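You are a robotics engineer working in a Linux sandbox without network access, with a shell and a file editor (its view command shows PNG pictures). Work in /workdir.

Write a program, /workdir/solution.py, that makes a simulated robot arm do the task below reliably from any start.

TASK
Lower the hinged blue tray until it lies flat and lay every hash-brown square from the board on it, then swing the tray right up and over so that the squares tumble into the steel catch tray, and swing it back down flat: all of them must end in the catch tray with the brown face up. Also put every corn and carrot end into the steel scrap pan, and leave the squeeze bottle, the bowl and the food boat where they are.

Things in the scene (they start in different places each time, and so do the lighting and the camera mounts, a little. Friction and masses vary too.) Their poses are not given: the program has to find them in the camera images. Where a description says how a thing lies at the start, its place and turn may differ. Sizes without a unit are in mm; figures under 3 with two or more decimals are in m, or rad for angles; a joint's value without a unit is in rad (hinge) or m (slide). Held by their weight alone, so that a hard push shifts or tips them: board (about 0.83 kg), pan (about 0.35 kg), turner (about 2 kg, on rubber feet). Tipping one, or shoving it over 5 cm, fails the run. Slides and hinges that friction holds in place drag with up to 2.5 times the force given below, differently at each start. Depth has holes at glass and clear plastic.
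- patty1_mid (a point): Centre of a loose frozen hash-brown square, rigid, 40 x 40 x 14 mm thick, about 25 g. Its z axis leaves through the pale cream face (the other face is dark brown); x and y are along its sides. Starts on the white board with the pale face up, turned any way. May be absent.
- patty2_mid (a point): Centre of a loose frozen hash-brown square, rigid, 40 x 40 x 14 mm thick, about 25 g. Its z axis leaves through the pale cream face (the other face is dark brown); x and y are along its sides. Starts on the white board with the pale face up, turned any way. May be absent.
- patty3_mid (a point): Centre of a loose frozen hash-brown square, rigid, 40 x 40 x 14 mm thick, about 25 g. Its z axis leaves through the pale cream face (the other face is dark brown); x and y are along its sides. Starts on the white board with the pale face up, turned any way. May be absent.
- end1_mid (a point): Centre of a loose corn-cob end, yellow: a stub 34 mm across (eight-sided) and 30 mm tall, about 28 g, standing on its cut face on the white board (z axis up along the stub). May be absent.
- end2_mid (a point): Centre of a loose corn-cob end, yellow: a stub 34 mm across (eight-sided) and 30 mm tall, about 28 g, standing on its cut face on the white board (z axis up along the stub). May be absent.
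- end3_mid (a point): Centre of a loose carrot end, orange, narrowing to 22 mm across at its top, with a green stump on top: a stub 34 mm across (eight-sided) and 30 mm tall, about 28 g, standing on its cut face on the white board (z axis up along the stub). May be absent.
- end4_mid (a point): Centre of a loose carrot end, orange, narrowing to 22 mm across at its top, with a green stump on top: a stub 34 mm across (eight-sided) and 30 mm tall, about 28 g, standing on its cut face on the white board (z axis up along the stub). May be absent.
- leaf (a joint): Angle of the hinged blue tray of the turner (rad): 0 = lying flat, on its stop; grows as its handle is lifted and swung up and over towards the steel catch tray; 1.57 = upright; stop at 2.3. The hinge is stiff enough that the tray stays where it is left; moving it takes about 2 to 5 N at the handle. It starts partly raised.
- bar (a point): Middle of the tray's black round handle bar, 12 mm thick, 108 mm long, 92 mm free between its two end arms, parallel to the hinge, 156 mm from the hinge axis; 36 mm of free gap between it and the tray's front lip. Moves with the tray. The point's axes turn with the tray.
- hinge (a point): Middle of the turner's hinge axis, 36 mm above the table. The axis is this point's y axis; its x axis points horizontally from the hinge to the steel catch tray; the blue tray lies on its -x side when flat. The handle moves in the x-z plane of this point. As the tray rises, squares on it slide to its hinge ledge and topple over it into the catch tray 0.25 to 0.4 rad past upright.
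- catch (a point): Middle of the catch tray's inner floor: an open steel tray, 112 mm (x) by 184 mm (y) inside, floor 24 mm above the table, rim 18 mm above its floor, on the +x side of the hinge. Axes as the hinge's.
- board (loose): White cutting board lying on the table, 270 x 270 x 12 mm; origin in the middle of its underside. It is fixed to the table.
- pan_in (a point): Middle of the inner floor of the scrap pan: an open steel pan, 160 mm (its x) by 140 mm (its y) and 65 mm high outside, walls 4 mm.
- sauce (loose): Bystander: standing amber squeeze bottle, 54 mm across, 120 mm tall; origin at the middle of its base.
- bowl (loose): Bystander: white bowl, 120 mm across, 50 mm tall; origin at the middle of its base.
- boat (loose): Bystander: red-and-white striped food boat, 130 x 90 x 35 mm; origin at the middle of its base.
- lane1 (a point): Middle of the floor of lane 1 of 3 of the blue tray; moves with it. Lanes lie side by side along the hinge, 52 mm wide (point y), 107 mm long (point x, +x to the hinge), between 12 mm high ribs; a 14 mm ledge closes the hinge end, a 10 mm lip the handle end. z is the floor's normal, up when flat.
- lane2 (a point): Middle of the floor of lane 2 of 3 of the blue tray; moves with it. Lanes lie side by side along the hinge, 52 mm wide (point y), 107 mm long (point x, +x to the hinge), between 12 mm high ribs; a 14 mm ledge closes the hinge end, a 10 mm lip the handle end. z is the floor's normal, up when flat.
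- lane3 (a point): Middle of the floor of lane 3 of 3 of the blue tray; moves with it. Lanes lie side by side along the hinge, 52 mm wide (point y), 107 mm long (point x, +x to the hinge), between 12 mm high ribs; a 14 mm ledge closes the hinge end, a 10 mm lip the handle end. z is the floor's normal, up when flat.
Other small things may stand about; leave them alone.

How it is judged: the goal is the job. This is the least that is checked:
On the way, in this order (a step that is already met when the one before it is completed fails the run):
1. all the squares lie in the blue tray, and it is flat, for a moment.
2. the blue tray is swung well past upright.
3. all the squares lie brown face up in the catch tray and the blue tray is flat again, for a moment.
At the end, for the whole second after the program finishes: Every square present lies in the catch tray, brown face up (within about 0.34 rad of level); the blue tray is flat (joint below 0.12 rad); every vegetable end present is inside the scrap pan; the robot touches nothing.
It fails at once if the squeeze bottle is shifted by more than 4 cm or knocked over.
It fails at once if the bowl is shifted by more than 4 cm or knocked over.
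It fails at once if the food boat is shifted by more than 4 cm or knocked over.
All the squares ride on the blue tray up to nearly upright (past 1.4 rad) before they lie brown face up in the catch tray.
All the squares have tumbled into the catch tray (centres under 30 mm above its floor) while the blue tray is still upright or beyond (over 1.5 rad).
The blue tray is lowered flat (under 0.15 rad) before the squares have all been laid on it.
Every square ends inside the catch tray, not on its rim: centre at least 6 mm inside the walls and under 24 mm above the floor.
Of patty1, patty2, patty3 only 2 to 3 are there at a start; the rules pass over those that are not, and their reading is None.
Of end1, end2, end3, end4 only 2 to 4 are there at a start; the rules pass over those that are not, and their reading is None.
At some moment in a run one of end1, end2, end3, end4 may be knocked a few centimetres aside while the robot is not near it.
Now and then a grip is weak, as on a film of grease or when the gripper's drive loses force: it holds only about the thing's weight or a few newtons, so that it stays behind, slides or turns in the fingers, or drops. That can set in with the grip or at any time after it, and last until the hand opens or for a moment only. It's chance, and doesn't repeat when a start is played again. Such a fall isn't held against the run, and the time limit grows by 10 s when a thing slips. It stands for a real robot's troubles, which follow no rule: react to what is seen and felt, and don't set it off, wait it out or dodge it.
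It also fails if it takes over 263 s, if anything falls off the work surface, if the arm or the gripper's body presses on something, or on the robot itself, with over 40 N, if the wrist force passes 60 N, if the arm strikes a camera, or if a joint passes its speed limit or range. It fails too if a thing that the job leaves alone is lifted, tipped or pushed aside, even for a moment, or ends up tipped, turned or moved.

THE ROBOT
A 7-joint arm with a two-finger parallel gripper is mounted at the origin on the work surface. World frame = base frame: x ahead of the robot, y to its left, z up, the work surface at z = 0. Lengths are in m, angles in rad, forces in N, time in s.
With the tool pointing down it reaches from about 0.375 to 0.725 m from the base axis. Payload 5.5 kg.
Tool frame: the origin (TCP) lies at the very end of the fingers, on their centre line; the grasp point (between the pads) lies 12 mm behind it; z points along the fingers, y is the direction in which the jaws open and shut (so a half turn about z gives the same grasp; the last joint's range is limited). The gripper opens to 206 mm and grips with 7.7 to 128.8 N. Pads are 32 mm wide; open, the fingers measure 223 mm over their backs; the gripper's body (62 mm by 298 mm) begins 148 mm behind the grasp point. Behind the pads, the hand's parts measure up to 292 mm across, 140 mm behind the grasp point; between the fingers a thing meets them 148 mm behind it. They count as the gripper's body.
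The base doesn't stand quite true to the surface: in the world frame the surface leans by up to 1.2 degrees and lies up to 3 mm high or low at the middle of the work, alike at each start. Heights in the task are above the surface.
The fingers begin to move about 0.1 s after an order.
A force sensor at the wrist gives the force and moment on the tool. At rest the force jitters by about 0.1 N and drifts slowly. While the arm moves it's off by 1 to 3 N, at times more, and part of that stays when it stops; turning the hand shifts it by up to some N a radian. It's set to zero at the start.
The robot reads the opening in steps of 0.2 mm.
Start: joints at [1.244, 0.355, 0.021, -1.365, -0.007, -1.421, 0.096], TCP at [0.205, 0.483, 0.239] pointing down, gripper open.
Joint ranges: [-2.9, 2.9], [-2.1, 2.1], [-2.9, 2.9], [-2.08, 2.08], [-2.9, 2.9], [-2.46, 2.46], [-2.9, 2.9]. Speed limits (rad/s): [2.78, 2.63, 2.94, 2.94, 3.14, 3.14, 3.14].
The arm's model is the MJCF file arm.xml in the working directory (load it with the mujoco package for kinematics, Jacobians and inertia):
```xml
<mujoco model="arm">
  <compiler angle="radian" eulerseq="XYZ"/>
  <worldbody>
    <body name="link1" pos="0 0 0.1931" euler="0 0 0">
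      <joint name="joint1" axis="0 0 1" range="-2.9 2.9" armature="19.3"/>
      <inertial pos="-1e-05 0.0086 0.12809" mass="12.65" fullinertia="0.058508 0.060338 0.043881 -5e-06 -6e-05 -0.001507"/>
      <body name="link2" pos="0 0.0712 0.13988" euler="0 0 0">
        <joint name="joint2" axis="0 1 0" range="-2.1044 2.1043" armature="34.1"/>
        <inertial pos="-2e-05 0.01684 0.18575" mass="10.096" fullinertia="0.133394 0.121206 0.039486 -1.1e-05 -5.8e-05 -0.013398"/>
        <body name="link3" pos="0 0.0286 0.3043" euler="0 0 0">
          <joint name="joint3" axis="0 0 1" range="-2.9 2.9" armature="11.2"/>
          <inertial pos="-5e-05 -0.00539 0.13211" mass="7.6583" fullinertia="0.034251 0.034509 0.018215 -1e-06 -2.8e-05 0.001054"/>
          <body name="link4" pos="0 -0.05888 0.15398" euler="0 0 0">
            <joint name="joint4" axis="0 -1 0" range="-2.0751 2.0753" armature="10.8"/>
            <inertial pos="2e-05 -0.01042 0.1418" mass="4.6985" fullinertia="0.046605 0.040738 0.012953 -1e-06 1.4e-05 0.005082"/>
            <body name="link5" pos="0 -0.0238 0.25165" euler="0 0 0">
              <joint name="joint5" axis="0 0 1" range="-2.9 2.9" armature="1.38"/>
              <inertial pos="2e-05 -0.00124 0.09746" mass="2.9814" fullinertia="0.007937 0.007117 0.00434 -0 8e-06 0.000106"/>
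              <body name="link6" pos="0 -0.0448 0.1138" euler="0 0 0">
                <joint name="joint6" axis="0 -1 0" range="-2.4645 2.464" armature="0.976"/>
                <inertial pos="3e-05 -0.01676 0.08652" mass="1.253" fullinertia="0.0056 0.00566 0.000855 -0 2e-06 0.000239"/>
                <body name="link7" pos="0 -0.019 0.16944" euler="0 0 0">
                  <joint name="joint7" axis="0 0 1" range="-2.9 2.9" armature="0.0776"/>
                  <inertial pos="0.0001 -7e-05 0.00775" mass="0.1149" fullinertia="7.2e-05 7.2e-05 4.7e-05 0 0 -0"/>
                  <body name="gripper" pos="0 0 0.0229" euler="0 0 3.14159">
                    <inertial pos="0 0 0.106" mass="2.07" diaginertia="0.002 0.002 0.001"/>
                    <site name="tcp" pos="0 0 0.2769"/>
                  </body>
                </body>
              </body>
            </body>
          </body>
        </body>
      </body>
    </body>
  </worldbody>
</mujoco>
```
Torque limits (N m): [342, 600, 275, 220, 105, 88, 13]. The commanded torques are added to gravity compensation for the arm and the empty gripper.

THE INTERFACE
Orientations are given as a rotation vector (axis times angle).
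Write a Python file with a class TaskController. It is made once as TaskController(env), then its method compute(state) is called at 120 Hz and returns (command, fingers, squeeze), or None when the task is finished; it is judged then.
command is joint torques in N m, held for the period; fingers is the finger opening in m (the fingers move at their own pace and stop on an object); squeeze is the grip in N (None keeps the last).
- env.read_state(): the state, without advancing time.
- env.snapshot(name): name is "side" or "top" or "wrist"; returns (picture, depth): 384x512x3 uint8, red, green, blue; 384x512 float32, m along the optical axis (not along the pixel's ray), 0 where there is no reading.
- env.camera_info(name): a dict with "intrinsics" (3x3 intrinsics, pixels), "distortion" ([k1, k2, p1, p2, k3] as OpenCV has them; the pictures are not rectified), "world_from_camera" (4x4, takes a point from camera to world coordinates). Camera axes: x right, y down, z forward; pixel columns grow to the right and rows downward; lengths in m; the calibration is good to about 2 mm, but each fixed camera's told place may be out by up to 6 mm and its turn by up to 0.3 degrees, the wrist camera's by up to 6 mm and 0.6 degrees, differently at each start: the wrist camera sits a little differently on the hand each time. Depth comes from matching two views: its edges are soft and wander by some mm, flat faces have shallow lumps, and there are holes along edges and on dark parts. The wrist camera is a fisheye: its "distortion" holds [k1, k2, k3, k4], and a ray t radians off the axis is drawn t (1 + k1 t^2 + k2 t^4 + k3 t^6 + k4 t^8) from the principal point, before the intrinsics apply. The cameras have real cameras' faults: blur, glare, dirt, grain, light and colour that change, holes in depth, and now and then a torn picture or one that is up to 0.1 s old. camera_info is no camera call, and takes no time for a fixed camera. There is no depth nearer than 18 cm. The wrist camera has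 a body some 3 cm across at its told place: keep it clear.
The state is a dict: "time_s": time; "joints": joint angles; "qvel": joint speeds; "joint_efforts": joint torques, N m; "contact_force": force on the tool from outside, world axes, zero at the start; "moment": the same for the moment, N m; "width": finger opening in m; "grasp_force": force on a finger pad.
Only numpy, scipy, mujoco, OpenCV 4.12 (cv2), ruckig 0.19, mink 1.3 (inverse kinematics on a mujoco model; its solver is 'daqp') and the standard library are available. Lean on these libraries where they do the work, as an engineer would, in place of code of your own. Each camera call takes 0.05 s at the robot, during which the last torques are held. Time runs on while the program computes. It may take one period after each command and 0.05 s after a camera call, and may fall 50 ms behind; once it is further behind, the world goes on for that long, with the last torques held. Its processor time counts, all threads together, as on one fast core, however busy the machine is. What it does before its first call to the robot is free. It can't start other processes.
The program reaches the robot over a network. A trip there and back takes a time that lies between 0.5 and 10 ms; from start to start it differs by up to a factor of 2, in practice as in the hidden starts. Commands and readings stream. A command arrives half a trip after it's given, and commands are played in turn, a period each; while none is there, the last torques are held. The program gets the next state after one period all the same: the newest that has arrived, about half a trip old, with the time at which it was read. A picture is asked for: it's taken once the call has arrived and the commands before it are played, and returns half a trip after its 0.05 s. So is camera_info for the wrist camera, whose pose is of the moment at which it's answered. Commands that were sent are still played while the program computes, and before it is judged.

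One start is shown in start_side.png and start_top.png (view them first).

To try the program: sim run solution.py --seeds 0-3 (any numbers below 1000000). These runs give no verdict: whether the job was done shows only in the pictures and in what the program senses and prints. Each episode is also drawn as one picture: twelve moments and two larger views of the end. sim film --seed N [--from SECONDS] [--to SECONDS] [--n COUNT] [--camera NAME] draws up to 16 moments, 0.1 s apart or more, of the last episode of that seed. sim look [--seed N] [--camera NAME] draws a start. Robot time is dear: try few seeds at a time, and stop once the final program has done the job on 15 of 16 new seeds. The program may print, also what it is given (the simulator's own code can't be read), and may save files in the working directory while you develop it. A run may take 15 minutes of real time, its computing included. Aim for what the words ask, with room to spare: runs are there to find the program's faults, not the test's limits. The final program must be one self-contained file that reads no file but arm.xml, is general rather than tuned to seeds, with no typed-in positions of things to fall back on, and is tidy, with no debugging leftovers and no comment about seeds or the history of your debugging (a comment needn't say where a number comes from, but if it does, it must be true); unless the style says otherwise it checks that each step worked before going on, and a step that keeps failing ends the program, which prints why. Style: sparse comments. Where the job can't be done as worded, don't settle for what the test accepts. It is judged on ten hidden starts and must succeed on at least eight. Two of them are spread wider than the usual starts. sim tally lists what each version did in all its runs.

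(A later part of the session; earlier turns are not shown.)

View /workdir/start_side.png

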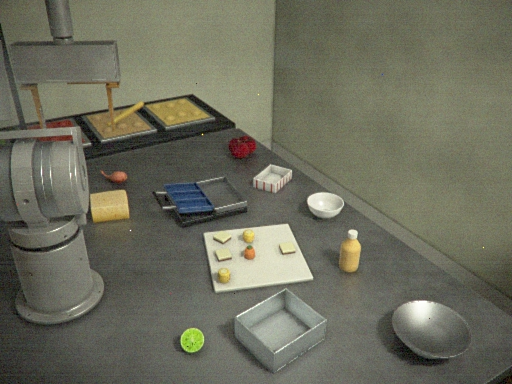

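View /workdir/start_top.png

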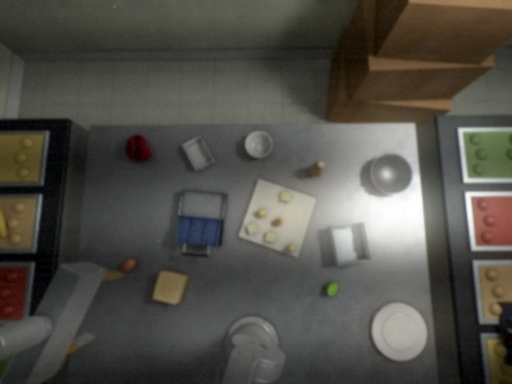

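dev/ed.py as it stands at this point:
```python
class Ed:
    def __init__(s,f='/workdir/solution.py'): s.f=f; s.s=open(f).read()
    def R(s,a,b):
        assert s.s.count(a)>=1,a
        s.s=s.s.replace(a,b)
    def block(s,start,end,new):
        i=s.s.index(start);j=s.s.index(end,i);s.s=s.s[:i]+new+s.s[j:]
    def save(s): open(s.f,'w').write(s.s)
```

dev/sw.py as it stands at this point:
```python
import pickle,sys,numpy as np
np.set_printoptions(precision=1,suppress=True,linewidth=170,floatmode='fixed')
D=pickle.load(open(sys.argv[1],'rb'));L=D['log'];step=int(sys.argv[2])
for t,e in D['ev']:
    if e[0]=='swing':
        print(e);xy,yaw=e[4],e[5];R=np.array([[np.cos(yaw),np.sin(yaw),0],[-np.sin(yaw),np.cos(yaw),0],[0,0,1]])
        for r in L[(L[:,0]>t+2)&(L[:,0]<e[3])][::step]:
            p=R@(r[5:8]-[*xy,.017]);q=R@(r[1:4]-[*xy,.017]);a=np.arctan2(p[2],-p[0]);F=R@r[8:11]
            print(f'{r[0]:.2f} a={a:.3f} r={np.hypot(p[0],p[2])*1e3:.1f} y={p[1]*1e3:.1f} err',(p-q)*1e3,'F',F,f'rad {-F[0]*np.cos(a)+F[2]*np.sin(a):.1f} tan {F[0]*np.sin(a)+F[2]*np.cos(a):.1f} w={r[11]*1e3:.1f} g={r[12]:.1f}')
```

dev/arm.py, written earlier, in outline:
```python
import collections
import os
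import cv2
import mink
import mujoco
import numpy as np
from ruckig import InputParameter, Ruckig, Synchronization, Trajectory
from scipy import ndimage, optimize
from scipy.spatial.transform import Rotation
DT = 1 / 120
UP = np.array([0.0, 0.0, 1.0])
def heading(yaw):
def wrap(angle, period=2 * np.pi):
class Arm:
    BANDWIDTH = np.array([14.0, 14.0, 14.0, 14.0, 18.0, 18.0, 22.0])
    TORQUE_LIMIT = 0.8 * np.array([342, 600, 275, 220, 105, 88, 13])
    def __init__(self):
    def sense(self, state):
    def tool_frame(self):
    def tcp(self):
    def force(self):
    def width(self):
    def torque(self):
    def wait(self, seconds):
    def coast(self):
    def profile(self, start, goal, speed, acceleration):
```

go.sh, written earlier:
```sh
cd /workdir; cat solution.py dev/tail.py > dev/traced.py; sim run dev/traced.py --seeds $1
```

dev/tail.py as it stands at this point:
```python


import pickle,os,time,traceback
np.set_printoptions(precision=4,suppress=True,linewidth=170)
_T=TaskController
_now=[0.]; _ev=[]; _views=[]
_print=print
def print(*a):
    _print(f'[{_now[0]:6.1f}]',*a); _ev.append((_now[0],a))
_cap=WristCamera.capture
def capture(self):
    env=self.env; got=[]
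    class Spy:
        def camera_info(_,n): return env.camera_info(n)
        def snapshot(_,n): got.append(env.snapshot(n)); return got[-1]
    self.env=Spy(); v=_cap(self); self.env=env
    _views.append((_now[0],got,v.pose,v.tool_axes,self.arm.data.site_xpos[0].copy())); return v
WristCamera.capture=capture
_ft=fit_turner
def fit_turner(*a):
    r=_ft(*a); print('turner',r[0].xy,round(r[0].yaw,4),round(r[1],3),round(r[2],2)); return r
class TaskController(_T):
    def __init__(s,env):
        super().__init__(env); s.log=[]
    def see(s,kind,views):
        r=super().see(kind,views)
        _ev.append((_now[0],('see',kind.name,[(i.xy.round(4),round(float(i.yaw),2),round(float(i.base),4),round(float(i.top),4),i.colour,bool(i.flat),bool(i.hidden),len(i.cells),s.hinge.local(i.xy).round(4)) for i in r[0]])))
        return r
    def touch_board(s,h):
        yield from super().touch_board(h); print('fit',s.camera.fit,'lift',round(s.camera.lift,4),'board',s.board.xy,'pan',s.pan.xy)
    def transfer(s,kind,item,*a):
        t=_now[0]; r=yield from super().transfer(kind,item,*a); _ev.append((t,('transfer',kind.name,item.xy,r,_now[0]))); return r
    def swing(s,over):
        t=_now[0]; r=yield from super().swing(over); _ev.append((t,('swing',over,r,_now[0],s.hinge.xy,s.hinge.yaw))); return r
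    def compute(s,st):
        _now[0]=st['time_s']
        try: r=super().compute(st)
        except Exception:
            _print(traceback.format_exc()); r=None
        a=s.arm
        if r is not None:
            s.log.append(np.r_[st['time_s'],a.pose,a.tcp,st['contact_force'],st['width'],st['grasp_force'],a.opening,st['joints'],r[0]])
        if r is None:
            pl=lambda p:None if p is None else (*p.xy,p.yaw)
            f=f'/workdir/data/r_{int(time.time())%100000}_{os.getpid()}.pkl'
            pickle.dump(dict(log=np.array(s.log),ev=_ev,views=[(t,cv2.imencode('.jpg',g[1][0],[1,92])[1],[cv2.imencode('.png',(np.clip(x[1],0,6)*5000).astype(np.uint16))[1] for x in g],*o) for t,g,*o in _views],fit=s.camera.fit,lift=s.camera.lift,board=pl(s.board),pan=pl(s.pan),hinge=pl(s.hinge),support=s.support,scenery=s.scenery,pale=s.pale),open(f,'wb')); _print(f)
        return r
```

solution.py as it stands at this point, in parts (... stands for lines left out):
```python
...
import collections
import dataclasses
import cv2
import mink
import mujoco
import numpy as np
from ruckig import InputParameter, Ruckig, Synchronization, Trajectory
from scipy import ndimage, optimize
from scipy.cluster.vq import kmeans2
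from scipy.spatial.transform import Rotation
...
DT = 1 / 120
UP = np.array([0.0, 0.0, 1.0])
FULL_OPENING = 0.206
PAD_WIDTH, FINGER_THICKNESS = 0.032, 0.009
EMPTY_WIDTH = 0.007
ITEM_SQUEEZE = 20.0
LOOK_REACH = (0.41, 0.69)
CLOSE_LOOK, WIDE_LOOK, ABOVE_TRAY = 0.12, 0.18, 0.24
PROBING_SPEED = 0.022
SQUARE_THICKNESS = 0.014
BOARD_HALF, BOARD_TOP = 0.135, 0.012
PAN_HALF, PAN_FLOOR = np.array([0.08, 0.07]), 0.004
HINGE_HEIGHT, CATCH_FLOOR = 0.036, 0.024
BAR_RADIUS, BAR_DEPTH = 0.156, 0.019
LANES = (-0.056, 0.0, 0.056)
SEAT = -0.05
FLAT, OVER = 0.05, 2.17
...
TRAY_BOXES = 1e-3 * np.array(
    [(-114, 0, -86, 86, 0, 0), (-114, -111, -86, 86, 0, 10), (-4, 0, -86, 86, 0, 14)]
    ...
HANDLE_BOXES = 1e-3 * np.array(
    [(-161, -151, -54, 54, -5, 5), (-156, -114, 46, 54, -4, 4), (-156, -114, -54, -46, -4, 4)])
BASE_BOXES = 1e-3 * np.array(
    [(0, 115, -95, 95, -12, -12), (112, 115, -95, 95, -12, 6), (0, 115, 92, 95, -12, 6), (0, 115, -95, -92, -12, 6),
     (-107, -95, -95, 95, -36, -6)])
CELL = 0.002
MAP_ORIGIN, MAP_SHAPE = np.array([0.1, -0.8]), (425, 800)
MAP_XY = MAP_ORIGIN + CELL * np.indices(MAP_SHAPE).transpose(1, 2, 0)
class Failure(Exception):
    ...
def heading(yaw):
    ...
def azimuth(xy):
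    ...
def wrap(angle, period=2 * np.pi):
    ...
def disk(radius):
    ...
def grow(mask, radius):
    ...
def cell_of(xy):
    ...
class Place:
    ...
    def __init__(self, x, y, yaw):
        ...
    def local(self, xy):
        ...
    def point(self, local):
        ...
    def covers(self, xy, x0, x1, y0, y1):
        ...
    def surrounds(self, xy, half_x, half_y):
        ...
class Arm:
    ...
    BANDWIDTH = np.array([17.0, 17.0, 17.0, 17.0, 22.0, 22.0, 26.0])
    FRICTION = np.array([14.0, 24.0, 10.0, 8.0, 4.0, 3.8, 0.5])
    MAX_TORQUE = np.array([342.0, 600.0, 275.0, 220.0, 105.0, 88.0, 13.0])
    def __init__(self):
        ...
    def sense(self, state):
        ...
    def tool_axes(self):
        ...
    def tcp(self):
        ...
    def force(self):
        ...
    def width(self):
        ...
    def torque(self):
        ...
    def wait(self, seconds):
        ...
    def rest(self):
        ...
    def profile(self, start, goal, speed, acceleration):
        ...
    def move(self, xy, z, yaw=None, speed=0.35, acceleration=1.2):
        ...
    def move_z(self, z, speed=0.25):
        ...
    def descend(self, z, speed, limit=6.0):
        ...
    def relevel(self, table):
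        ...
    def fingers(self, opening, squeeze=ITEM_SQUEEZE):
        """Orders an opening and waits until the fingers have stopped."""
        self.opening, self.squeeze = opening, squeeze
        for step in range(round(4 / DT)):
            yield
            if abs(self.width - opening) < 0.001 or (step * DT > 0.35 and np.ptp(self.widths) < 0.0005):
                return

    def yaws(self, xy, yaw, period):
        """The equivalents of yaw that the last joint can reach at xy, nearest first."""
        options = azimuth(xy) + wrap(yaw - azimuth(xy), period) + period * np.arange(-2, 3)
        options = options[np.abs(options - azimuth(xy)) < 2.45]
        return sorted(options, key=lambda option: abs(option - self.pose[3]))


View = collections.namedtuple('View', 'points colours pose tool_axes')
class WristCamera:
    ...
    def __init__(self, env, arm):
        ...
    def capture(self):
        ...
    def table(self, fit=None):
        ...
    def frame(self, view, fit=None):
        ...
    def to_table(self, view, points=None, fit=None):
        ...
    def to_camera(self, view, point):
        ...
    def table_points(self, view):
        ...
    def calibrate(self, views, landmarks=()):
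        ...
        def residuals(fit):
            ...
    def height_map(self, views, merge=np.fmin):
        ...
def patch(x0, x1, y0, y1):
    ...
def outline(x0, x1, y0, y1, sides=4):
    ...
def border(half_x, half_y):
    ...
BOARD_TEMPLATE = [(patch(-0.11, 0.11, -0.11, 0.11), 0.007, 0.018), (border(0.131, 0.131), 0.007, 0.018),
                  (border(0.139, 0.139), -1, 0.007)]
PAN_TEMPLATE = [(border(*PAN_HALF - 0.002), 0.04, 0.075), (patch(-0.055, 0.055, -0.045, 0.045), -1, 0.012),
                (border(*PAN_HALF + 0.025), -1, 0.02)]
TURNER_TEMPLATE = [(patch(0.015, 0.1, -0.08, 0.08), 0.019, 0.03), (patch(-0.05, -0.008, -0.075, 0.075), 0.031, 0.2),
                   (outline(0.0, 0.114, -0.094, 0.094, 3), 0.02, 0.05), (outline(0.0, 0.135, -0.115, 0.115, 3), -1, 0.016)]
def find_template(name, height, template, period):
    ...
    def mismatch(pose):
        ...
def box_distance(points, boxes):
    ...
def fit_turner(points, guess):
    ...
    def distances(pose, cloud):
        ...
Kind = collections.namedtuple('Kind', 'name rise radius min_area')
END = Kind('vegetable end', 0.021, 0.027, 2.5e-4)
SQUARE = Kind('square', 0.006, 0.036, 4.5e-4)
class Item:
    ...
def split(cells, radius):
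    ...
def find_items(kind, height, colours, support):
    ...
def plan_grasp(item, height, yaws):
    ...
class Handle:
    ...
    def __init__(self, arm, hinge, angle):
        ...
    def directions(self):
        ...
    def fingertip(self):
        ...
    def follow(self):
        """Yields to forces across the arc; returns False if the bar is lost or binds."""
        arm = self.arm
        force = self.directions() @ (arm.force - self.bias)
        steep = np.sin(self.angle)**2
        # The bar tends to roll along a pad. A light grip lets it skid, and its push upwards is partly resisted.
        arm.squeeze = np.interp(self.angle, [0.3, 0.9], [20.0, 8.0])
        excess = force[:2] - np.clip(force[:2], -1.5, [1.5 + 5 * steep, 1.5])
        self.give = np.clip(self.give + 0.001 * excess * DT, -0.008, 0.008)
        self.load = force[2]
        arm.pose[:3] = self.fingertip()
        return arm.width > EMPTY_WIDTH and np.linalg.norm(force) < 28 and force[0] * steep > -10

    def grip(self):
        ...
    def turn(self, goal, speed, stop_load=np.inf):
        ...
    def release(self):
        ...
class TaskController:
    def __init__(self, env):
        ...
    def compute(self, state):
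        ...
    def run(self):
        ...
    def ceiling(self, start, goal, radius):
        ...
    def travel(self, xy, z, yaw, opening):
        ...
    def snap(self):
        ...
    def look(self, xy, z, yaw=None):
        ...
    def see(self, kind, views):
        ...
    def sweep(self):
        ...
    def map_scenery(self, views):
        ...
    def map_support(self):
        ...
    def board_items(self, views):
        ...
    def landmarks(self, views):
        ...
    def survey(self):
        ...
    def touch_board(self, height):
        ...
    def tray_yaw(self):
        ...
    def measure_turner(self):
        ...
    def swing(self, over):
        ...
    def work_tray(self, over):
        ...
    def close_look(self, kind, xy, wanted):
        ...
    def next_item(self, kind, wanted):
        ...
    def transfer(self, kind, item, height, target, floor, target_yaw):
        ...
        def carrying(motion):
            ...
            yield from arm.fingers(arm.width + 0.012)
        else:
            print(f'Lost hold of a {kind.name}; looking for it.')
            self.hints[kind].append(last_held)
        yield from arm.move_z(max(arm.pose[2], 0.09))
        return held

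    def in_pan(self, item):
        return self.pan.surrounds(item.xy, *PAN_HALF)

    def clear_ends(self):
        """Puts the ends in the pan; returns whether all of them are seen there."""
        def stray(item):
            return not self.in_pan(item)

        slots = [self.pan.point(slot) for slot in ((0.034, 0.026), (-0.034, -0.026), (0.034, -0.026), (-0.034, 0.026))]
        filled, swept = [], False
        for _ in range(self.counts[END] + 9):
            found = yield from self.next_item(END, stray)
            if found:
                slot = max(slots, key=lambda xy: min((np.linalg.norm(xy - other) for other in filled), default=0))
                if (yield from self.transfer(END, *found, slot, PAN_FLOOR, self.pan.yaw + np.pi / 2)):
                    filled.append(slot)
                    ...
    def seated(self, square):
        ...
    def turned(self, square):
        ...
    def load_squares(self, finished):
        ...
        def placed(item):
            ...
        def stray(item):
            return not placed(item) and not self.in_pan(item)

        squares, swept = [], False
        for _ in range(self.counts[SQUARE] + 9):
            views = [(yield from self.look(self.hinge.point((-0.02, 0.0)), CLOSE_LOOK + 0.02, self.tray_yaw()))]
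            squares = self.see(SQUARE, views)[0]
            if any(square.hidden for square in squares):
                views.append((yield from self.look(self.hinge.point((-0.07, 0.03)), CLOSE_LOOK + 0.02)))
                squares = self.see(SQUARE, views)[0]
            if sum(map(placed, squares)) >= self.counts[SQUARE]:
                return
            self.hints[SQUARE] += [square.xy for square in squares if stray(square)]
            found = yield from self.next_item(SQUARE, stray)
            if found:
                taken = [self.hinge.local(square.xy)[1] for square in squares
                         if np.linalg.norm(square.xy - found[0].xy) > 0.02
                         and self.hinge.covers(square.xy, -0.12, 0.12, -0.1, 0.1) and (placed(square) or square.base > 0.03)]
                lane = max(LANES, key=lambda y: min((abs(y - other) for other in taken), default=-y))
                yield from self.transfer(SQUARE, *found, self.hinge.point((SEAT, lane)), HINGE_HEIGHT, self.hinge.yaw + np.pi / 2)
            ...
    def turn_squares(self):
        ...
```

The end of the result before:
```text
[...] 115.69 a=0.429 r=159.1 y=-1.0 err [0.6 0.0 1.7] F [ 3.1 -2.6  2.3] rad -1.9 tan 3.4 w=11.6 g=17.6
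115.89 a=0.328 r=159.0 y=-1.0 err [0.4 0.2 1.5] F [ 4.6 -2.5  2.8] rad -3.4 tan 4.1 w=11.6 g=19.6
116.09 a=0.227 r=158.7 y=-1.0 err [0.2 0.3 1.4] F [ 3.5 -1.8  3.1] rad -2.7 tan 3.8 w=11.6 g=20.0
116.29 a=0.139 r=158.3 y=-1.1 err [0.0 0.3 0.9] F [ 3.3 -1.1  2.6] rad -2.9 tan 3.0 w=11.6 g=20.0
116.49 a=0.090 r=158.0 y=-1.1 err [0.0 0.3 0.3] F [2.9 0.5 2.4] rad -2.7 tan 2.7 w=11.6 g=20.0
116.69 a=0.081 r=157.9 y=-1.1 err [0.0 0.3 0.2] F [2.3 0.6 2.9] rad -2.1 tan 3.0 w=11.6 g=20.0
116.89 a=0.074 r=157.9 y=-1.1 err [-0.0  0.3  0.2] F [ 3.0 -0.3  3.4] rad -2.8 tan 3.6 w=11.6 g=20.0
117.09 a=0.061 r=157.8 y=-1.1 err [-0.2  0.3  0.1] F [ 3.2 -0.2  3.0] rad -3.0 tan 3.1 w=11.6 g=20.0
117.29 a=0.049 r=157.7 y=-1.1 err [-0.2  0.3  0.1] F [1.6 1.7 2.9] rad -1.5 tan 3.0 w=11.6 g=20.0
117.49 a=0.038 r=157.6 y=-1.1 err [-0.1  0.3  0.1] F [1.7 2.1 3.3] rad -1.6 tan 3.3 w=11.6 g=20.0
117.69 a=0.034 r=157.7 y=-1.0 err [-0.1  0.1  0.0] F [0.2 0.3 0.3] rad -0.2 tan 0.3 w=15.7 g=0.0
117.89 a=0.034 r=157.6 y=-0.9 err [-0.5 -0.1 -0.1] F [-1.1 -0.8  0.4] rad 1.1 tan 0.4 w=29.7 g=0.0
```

```bash
cd /workdir; python - <<'E'
import sys;sys.path.insert(0,'dev')
from ed import Ed
e=Ed();R=e.R;block=e.block
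R("""        self.give[:] = 0
""","""        if self.angle > 1.0:  # the bar has rolled straight down the pads
            self.angle -= self.give[0] / np.tan(self.angle) / BAR_RADIUS
        self.give[:] = 0
""")
R("FLAT, OVER = 0.05, 2.17","FLAT, OVER = 0.05, 2.15")
e.save()
E
bash dev/go.sh 4-7
```

```text
seed 4: ran (119.15 s, 2.97 s of it while the program computed)
  peaks (forces smoothed over 0.04 s; joint_speed as a share of its limit): {'wrist_N': 14.77, 'joint_speed': 0.71}
  printed:
    [  14.6] Found 2 squares and 3 vegetable ends.
    [  21.1] fit [ 0.0036  0.001   0.0049 -0.002   0.001  -0.0177 -0.0024 -0.0034] lift 0.0037 board [ 0.5595 -0.1774] pan [ 0.5448 -0.4184]
    [  25.0] turner [0.5397 0.287 ] 6.2803 0.346 0.96
    [  36.1] turner [0.5395 0.2868] 6.279 0.004 0.97
    [ 112.4] turner [0.5425 0.2867] 6.2778 0.003 0.89
    [ 116.7] Done: the squares are turned and the ends are in the pan.
    /workdir/data/r_15830_27852.pkl
seed 5: stopped at 66.15 s: the force at the wrist passed 60 N (66.15 s, 2.42 s of it while the program computed)
  peaks (forces smoothed over 0.04 s; joint_speed as a share of its limit): {'wrist_N': 63.73, 'joint_speed': 0.57}
  printed:
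    [  15.0] Found 2 squares and 4 vegetable ends.
    [  21.4] fit [ 0.0005 -0.0027  0.0123 -0.0046 -0.0002 -0.0178 -0.0024 -0.    ] lift 0.0003 board [ 0.5165 -0.0126] pan [ 0.5341 -0.4076]
    [  25.1] turner [0.5376 0.3847] 6.2039 0.349 0.96
    [  36.1] turner [0.5375 0.3853] 6.2059 0.002 0.97
seed 6: ran (111.38 s, 3.17 s of it while the program computed)
  peaks (forces smoothed over 0.04 s; joint_speed as a share of its limit): {'wrist_N': 16.34, 'joint_speed': 0.6}
  printed:
    [  14.5] Found 2 squares and 2 vegetable ends.
    [  22.5] fit [ 0.0036  0.0023  0.0052 -0.0001 -0.001  -0.0179 -0.0025  0.0047] lift -0.0044 board [ 0.5774 -0.1062] pan [ 0.5417 -0.3673]
    [  26.3] turner [0.4984 0.2529] 0.0814 0.159 0.97
    [  37.0] turner [0.4979 0.2526] 0.083 0.005 0.97
    [ 104.7] turner [0.5054 0.2531] 0.0811 0.004 0.88
    [ 108.9] Done: the squares are turned and the ends are in the pan.
    /workdir/data/r_15822_27853.pkl
seed 7: ran (122.13 s, 2.83 s of it while the program computed)
  peaks (forces smoothed over 0.04 s; joint_speed as a share of its limit): {'wrist_N': 15.47, 'joint_speed': 0.56}
  printed:
    [  14.9] Found 2 squares and 3 vegetable ends.
    [  21.6] fit [ 0.0067 -0.0023  0.0004 -0.0006  0.0033 -0.0178 -0.0026  0.0014] lift -0.0013 board [ 0.6384 -0.0198] pan [ 0.4917 -0.3997]
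    [  24.9] turner [0.4651 0.3414] 6.2335 0.269 0.96
    [  35.8] turner [0.4647 0.3412] 6.234 0.005 0.97
    [ 114.8] turner [0.4725 0.3414] 6.2355 0.005 0.89
    [ 119.6] Done: the squares are turned and the ends are in the pan.
    /workdir/data/r_15845_27856.pkl
seed 4 drawn, picture: /workdir/pics/film_10_4.png
seed 5 drawn, picture: /workdir/pics/film_10_5.png
seed 6 drawn, picture: /workdir/pics/film_10_6.png
seed 7 drawn, picture: /workdir/pics/film_10_7.png
4 run
```

```bash
cd /workdir; sim film --seed 5 --from 57 --to 66.15 --n 16 --camera wrist; python dev/sw.py data/r_15845* 30 | tail -62
```

View /workdir/pics/film_10_5.png

```text
picture: /workdir/pics/part_1_5.png
32.15 a=-0.005 r=156.1 y=0.1 err [-0.1 -0.1 -0.0] F [-0.4  0.1 -0.2] rad 0.4 tan -0.1 w=25.8 g=0.0
('swing', True, True, 111.3, array([0.5, 0.3]), np.float64(6.233983165785078))
96.36 a=0.160 r=158.4 y=0.1 err [-0.3  0.1  0.2] F [ 0.1  0.5 -0.3] rad -0.1 tan -0.3 w=34.0 g=0.0
96.61 a=0.125 r=157.6 y=0.1 err [-0.4  0.1  0.3] F [ 0.2 -0.0  0.2] rad -0.1 tan 0.2 w=34.0 g=0.0
96.86 a=0.091 r=156.9 y=0.1 err [-0.2  0.1  0.3] F [-0.2 -0.0  0.1] rad 0.3 tan 0.1 w=34.0 g=0.0
97.11 a=0.056 r=156.4 y=-0.0 err [-0.2 -0.0  0.3] F [-0.1 -0.7 -0.2] rad 0.1 tan -0.2 w=34.0 g=0.0
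97.36 a=0.022 r=156.1 y=0.1 err [-0.1  0.1  0.4] F [ 0.1 -0.0  0.2] rad -0.0 tan 0.2 w=34.0 g=0.0
97.61 a=0.006 r=156.0 y=0.1 err [-0.0  0.1  0.2] F [ 0.0 -0.0 -0.1] rad -0.0 tan -0.1 w=34.0 g=0.0
97.86 a=0.006 r=156.1 y=0.1 err [-0.1  0.1  0.2] F [ 0.0 -0.1 -0.1] rad -0.0 tan -0.1 w=25.3 g=0.0
98.11 a=0.006 r=155.9 y=0.1 err [0.1 0.1 0.1] F [-0.2  0.7  0.2] rad 0.2 tan 0.2 w=11.5 g=20.0
98.36 a=0.022 r=155.9 y=0.1 err [ 0.0  0.1 -1.9] F [-1.2  1.3 -6.7] rad 1.1 tan -6.8 w=11.5 g=20.0
98.61 a=0.111 r=155.8 y=-0.5 err [ 0.0 -0.5 -2.0] F [-2.6  1.2 -7.1] rad 1.8 tan -7.3 w=11.5 g=20.0
98.86 a=0.239 r=155.8 y=-0.8 err [ 0.0 -0.8 -1.6] F [-4.5  1.5 -6.4] rad 2.8 tan -7.3 w=11.5 g=20.0
99.11 a=0.366 r=156.2 y=-0.9 err [-0.2 -0.9 -1.3] F [-4.7  0.5 -4.5] rad 2.7 tan -5.9 w=11.6 g=18.6
99.36 a=0.491 r=156.4 y=-0.9 err [-0.3 -0.9 -1.2] F [-6.4 -0.2 -3.4] rad 4.1 tan -6.0 w=11.6 g=16.1
99.61 a=0.617 r=156.5 y=-0.8 err [-0.3 -0.8 -1.0] F [-5.8 -0.8 -2.2] rad 3.4 tan -5.1 w=11.6 g=13.6
99.86 a=0.742 r=156.7 y=-0.5 err [-0.6 -0.6 -0.9] F [-6.2 -1.9 -2.3] rad 3.0 tan -5.9 w=11.6 g=11.1
100.11 a=0.870 r=157.4 y=-0.4 err [-0.7 -0.4 -0.1] F [-7.4  0.1 -0.6] rad 4.4 tan -6.0 w=11.8 g=8.6
100.36 a=0.993 r=157.4 y=-0.2 err [-0.8 -0.2 -0.3] F [-8.7 -0.6  2.4] rad 6.8 tan -6.0 w=11.8 g=8.0
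100.61 a=1.117 r=158.2 y=-0.2 err [-1.1 -0.2 -0.3] F [-9.6  0.1  6.8] rad 10.3 tan -5.6 w=11.8 g=8.0
100.86 a=1.241 r=160.0 y=-0.2 err [-1.2 -0.2 -0.1] F [-9.3 -0.6  8.5] rad 11.1 tan -6.1 w=11.8 g=8.0
101.11 a=1.368 r=160.9 y=-0.1 err [-1.0 -0.1 -0.2] F [-7.7 -1.0  7.7] rad 9.1 tan -6.0 w=11.8 g=8.0
101.36 a=1.491 r=161.4 y=-0.1 err [-0.9 -0.0 -0.0] F [-5.6 -1.7  5.9] rad 6.3 tan -5.1 w=11.8 g=8.0
101.61 a=1.577 r=161.7 y=-0.0 err [-0.2  0.0  0.1] F [-4.2 -1.9  6.8] rad 6.8 tan -4.2 w=11.8 g=8.0
101.86 a=1.601 r=161.7 y=-0.0 err [0.2 0.3 0.1] F [-4.3 -3.4  5.2] rad 5.1 tan -4.4 w=11.8 g=8.0
102.11 a=1.615 r=161.8 y=-0.1 err [-0.1  0.4  0.1] F [-4.9  0.2  6.7] rad 6.5 tan -5.2 w=11.8 g=8.0
102.36 a=1.682 r=161.9 y=-0.2 err [-0.6  0.3  0.2] F [-3.2  0.6  7.5] rad 7.1 tan -4.0 w=11.8 g=8.0
102.61 a=1.769 r=162.1 y=-0.2 err [-0.6  0.3  0.3] F [-3.1  1.4  7.8] rad 7.0 tan -4.6 w=11.8 g=8.0
102.86 a=1.856 r=162.2 y=-0.3 err [-0.7  0.3  0.3] F [-1.6  0.6  8.2] rad 7.5 tan -3.8 w=11.8 g=8.0
103.11 a=1.943 r=162.3 y=-0.3 err [-0.8  0.2  0.4] F [-1.4  1.7  7.1] rad 6.1 tan -3.9 w=11.8 g=8.0
103.36 a=2.031 r=162.4 y=-0.3 err [-0.8  0.2  0.4] F [-0.8  0.3  6.5] rad 5.5 tan -3.6 w=11.8 g=8.0
103.61 a=2.115 r=162.5 y=-0.2 err [-0.5  0.3  0.3] F [ 0.6 -1.7  7.0] rad 6.3 tan -3.1 w=11.8 g=8.0
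103.86 a=2.150 r=162.5 y=-0.2 err [ 0.0  0.5 -0.0] F [ 0.5 -3.3  6.7] rad 5.8 tan -3.2 w=11.8 g=8.0
104.11 a=2.151 r=162.5 y=-0.2 err [ 0.1 -0.0 -0.1] F [-0.5  0.3 -0.0] rad -0.3 tan -0.4 w=21.8 g=0.0
104.36 a=2.151 r=160.2 y=-1.1 err [-1.1 -1.0  0.8] F [-0.7 -0.0 -0.5] rad -0.8 tan -0.3 w=30.0 g=0.0
104.61 a=2.174 r=155.9 y=-0.6 err [-0.6 -0.6  0.2] F [-0.0  0.1 -0.1] rad -0.1 tan 0.0 w=30.0 g=0.0
104.86 a=2.175 r=156.0 y=-0.3 err [-0.3 -0.3  0.2] F [-0.1  0.1 -0.3] rad -0.3 tan 0.1 w=29.1 g=0.0
105.11 a=2.176 r=156.1 y=-0.2 err [-0.1 -0.2  0.2] F [ 0.6 -1.3  2.6] rad 2.5 tan -1.0 w=10.9 g=8.0
105.36 a=2.165 r=156.0 y=-0.4 err [ 0.8 -0.6 -0.9] F [6.9 2.9 1.8] rad 5.4 tan 4.7 w=10.9 g=8.0
105.61 a=2.089 r=155.8 y=-0.2 err [ 1.2 -0.5 -1.4] F [ 3.1 -1.5 -3.3] rad -1.3 tan 4.4 w=10.9 g=8.0
105.86 a=1.967 r=155.3 y=-0.1 err [ 1.5 -0.2 -1.3] F [ 2.8 -2.1 -6.7] rad -5.1 tan 5.1 w=10.9 g=8.4
106.11 a=1.840 r=154.8 y=-0.1 err [ 1.6  0.0 -0.6] F [ 2.8 -2.1 -6.2] rad -5.2 tan 4.4 w=11.1 g=8.6
106.36 a=1.716 r=154.3 y=-0.0 err [ 1.8  0.2 -0.1] F [ 5.1 -1.7 -4.7] rad -4.0 tan 5.7 w=11.5 g=8.2
106.61 a=1.591 r=153.9 y=-0.1 err [1.8 0.2 0.2] F [ 3.6  0.1 -3.4] rad -3.3 tan 3.7 w=11.6 g=8.0
106.86 a=1.467 r=153.7 y=-0.1 err [1.8 0.2 0.4] F [ 4.9  1.5 -2.5] rad -3.0 tan 4.6 w=11.8 g=8.0
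107.11 a=1.342 r=153.4 y=-0.1 err [1.8 0.2 0.5] F [ 4.5  2.0 -2.0] rad -3.0 tan 3.9 w=11.8 g=8.0
107.36 a=1.216 r=153.1 y=-0.0 err [ 1.6 -0.0  0.6] F [ 4.5  1.9 -1.5] rad -2.9 tan 3.7 w=11.8 g=8.0
107.61 a=1.090 r=152.8 y=0.0 err [ 1.3 -0.1  0.7] F [ 3.6  1.6 -0.8] rad -2.4 tan 2.8 w=11.8 g=8.0
107.86 a=0.965 r=152.4 y=-0.0 err [ 1.3 -0.1  0.9] F [ 4.5  2.3 -0.5] rad -3.0 tan 3.4 w=11.8 g=8.0
108.11 a=0.840 r=152.0 y=0.0 err [ 1.2 -0.1  1.0] F [ 4.4  0.7 -0.2] rad -3.1 tan 3.1 w=11.6 g=9.3
108.36 a=0.713 r=151.5 y=0.0 err [ 1.0 -0.2  0.8] F [4.3 1.7 1.0] rad -2.6 tan 3.6 w=11.6 g=11.8
108.61 a=0.593 r=151.1 y=0.1 err [ 1.0 -0.1  1.8] F [ 6.0 -0.6  0.3] rad -4.9 tan 3.6 w=11.6 g=14.3
108.86 a=0.466 r=150.4 y=0.2 err [ 0.6 -0.0  1.6] F [4.3 0.4 1.7] rad -3.1 tan 3.4 w=11.6 g=16.8
109.11 a=0.339 r=149.8 y=0.2 err [ 0.3 -0.0  1.4] F [ 5.1 -1.4  2.0] rad -4.2 tan 3.6 w=11.6 g=19.3
109.36 a=0.213 r=149.0 y=0.2 err [0.0 0.0 1.3] F [ 5.9 -1.6  2.3] rad -5.2 tan 3.5 w=11.5 g=20.0
109.61 a=0.116 r=148.4 y=0.2 err [-0.1 -0.0  0.6] F [3.4 0.0 3.0] rad -3.0 tan 3.4 w=11.5 g=20.0
109.86 a=0.081 r=148.1 y=0.2 err [-0.1 -0.0  0.1] F [ 2.2 -0.1  3.1] rad -2.0 tan 3.2 w=11.5 g=20.0
110.11 a=0.076 r=148.1 y=0.2 err [-0.1  0.0  0.3] F [ 7.0 -2.3  3.5] rad -6.7 tan 4.1 w=11.5 g=20.0
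110.36 a=0.060 r=148.0 y=0.2 err [-0.0  0.2  0.1] F [ 6.9 -2.4  3.4] rad -6.7 tan 3.8 w=11.5 g=20.0
110.61 a=0.045 r=148.0 y=0.2 err [0.0 0.4 0.1] F [ 7.4 -1.8  3.1] rad -7.3 tan 3.5 w=11.5 g=20.0
110.86 a=0.043 r=148.2 y=0.4 err [-0.2  0.1 -0.1] F [-0.1 -0.3 -0.4] rad 0.1 tan -0.4 w=27.1 g=0.0
111.11 a=0.036 r=153.5 y=-0.9 err [-1.2 -1.0 -1.0] F [-0.7 -0.9  0.5] rad 0.7 tan 0.5 w=30.0 g=0.0
```

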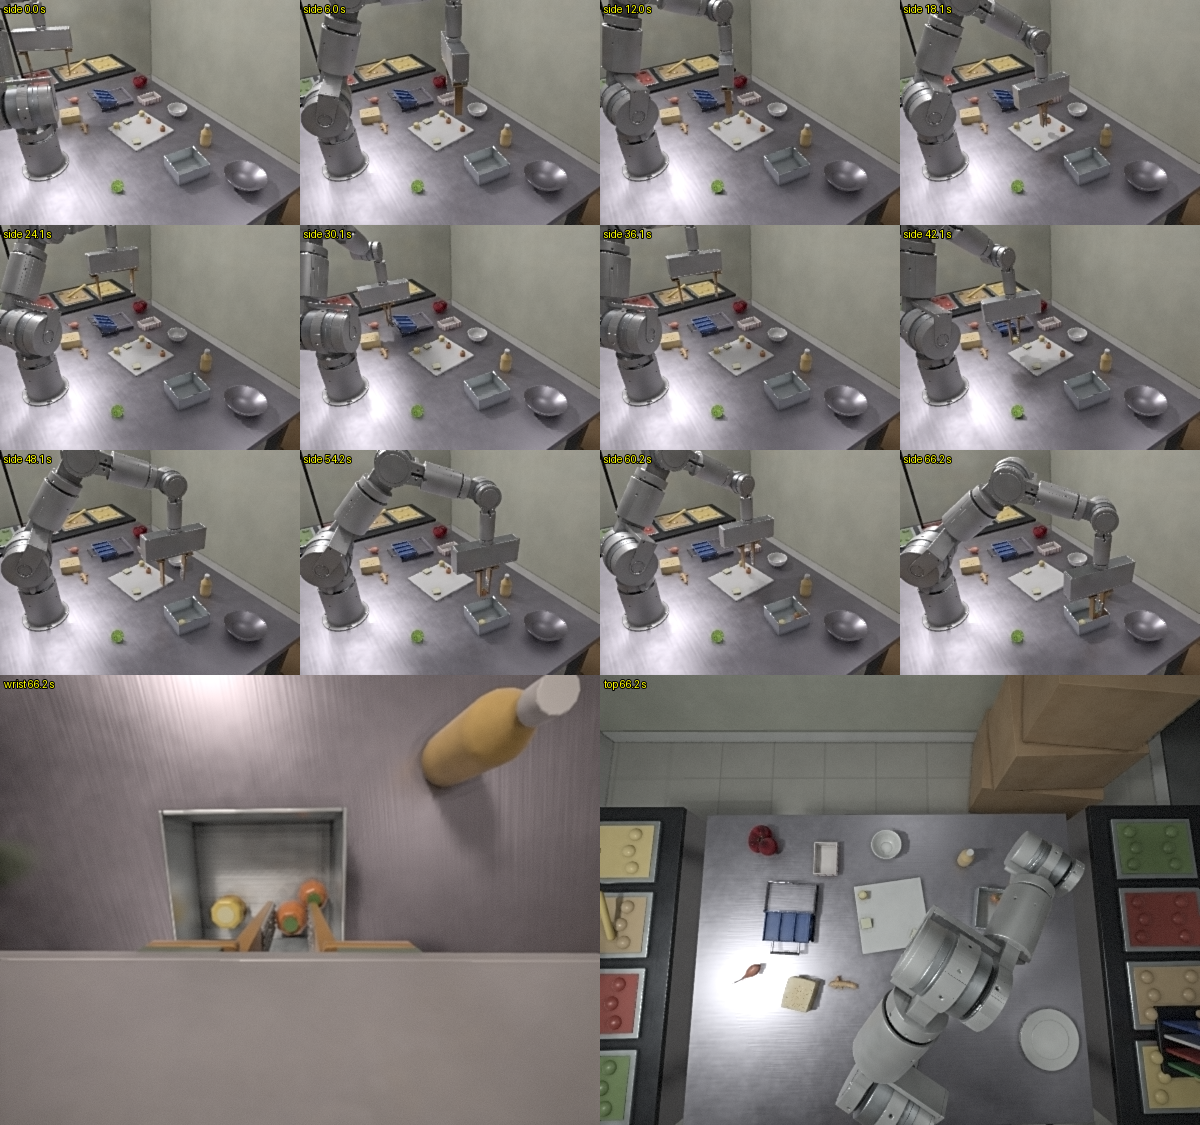

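View /workdir/pics/part_1_5.png

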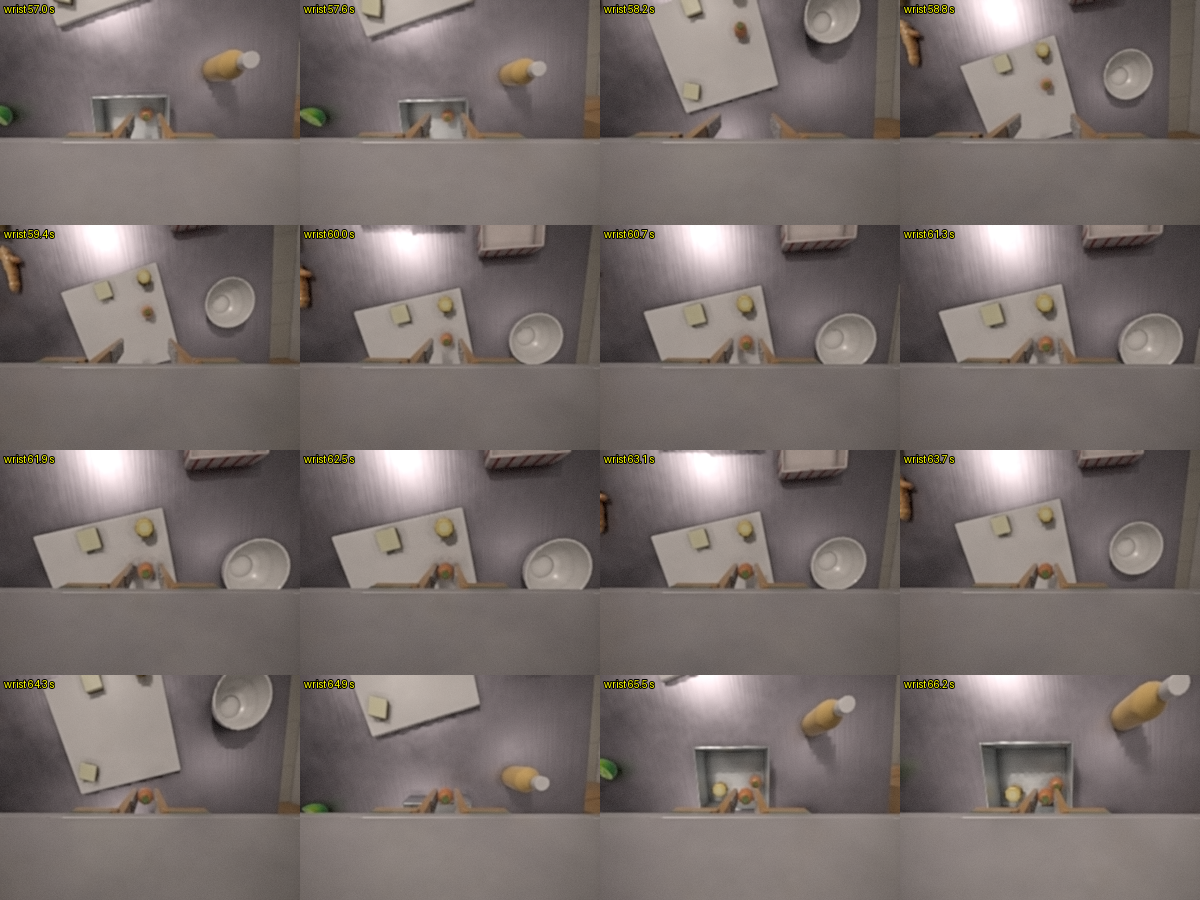

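```bash
cd /workdir; python - <<'E'
import sys;sys.path.insert(0,'dev')
from ed import Ed
e=Ed();R=e.R;block=e.block
block("    def transfer(","    def in_pan(",'''    def pick(self, kind, item, height):
        arm = self.arm
        choices = 2 if kind is SQUARE else 8
        yaws = [arm.nearest_yaw(item.xy, item.yaw + np.pi * k / choices) for k in range(choices)]
        costs = [(yaw, 0.001 * abs(yaw - arm.pose[3])) for yaw in yaws]
        yaw, opening, tip = plan_grasp(item, np.fmax(height, self.support), costs)
        yield from arm.rest()
        yield from self.travel(item.xy, max(item.top + 0.035, 0.075), yaw, opening)
        yield from arm.fingers(opening)
        footprint = Place(*item.xy, yaw).surrounds(MAP_XY, PAD_WIDTH / 2 + 0.005, opening / 2 + FINGER_THICKNESS + 0.005)
        yield from arm.move_z(np.nanmax(height[footprint], initial=item.top) + 0.007, 0.15)
        contact = yield from arm.descend(tip, PROBING_SPEED)
        if contact is None or contact < item.top - 0.005:
            yield from arm.wait(0.1)
            yield from arm.fingers(0.0)

    def transfer(self, kind, item, height, targets, floor, target_yaw):
        """Sets an item down on the first target that feels free and returns that target.

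        If the item is lost on the way, notes where to look for it and returns None.
        """
        arm = self.arm
        yield from self.pick(kind, item, height)
        hang = arm.pose[2] - item.base
        last_held = item.xy

        def carrying(motion):
            nonlocal last_held
            for _ in motion:
                if arm.width > max(max(arm.widths) - 0.002, EMPTY_WIDTH):
                    last_held = arm.tcp[:2]
                yield
            return arm.opening == 0 and arm.width > EMPTY_WIDTH

        for target in targets:
            carry = self.ceiling(arm.pose[:2], target, 0.05) + hang + 0.015
            held = ((yield from carrying(arm.move_z(carry, 0.15)))
                    and (yield from carrying(arm.move(target, carry, arm.nearest_yaw(target, target_yaw), 0.25, 0.7)))
                    and (yield from carrying(arm.move_z(min(carry, floor + hang + 0.042), 0.15)))
                    and (yield from carrying(arm.descend(floor + hang + 0.001, PROBING_SPEED, 5.0))))
            if not held or arm.pose[2] < floor + hang + 0.018:
                break
        if held:
            yield from arm.fingers(arm.width + 0.012)
        else:
            print(f'Lost hold of a {kind.name}; looking for it.')
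            self.hints[kind].append(last_held)
        yield from arm.move_z(max(arm.pose[2], 0.09))
        return target if held else None

''')
block("    def yaws(self","View = ",'''    def nearest_yaw(self, xy, yaw):
        """The half turn of yaw that is nearest and within the last joint's range at xy."""
        options = wrap(yaw - azimuth(xy), np.pi) + np.pi * np.arange(-1, 2)
        return min(azimuth(xy) + options[np.abs(options) < 2.45], key=lambda option: abs(option - self.pose[3]))


''')
block("                slot = max(slots","                    filled.append(slot)","""                slots.sort(key=lambda xy: -min((np.linalg.norm(xy - other) for other in filled), default=0))
                slot = yield from self.transfer(END, *found, slots, PAN_FLOOR, self.pan.yaw + np.pi / 2)
                if slot is not None:
""")
R("self.transfer(SQUARE, *found, self.hinge.point((SEAT, lane)), HINGE_HEIGHT, self.hinge.yaw + np.pi / 2)","self.transfer(SQUARE, *found, [self.hinge.point((SEAT, lane))], HINGE_HEIGHT, self.tray_yaw())")
R("""        excess = force[:2] - np.clip(force[:2], -1.5, [1.5 + 5 * steep, 1.5])
        self.give = np.clip(self.give + 0.001 * excess * DT, -0.008, 0.008)
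""","""        excess = force[:2] - np.clip(force[:2], -1.5, [1.0 + 5 * steep**2, 1.5])
        mobility = np.array([0.0025 - 0.0015 * steep, 0.001])
        self.give = np.clip(self.give + mobility * excess * DT, [-0.008 - 0.02 * (1 - steep), -0.008], 0.008)
""")
e.save()
e=Ed('dev/tail.py');R=e.R
R("        a=s.arm\n","""        a=s.arm
        if SIDE and s.swinging and st['time_s']>s.nxt:
            s.nxt=st['time_s']+.5; _side.append((st['time_s'],cv2.imencode('.png',s.env.snapshot('side')[0][100:260,100:330])[1]))
        if np.linalg.norm(st['contact_force'])>38 and not s.dumped:
            s.dumped=True; print('HIGH FORCE',st['contact_force'],a.pose)
""")
R("s.log=[]","s.log=[]; s.swinging=False; s.nxt=0; s.dumped=False")
R("t=_now[0]; r=yield from super().swing(over);","t=_now[0]; s.swinging=over; r=yield from super().swing(over); s.swinging=False;")
R("_T=TaskController","_T=TaskController; _side=[]; SIDE=os.path.exists('/workdir/dev/SIDE')")
R("dict(log=","dict(side=_side,log=")
e.save()
E
touch dev/SIDE; bash dev/go.sh 7; rm dev/SIDE; cat > dev/side.py <<'E'
import pickle,sys,cv2,numpy as np
D=pickle.load(open(sys.argv[1],'rb'));L=D['log']
I=[(t,cv2.imdecode(p,1)[...,::-1]) for t,p in D['side']]
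o=[cv2.putText(cv2.resize(im,None,fx=2,fy=2),f'{t:.1f}',(5,20),0,.6,(0,255,255)) for t,im in I[4::2][:16]]
while len(o)%4:o.append(o[0]*0)
cv2.imwrite('m1.png',np.vstack([np.hstack(o[i:i+4]) for i in range(0,len(o),4)]))
E
python dev/side.py $(ls -t data/r_*|head -1)
```

View /workdir/m1.png

```text
seed 7: ran (127.41 s, 3.52 s of it while the program computed)
  peaks (forces smoothed over 0.04 s; joint_speed as a share of its limit): {'wrist_N': 12.08, 'joint_speed': 0.56}
  printed:
    [  15.3] Found 2 squares and 3 vegetable ends.
    [  22.5] fit [ 0.0067 -0.0022  0.0001 -0.0006  0.0033 -0.0178 -0.0026  0.0014] lift -0.0013 board [ 0.6383 -0.0198] pan [ 0.4917 -0.4004]
    [  25.7] turner [0.4649 0.3413] 6.2324 0.27 0.97
    [  36.5] turner [0.4647 0.3414] 6.2332 0.005 0.97
    [ 120.1] turner [0.4664 0.3412] 6.2348 0.005 0.89
    [ 125.0] Done: the squares are turned and the ends are in the pan.
    /workdir/data/r_16266_14174.pkl
seed 7 drawn, picture: /workdir/pics/film_11_7.png
1 run
```

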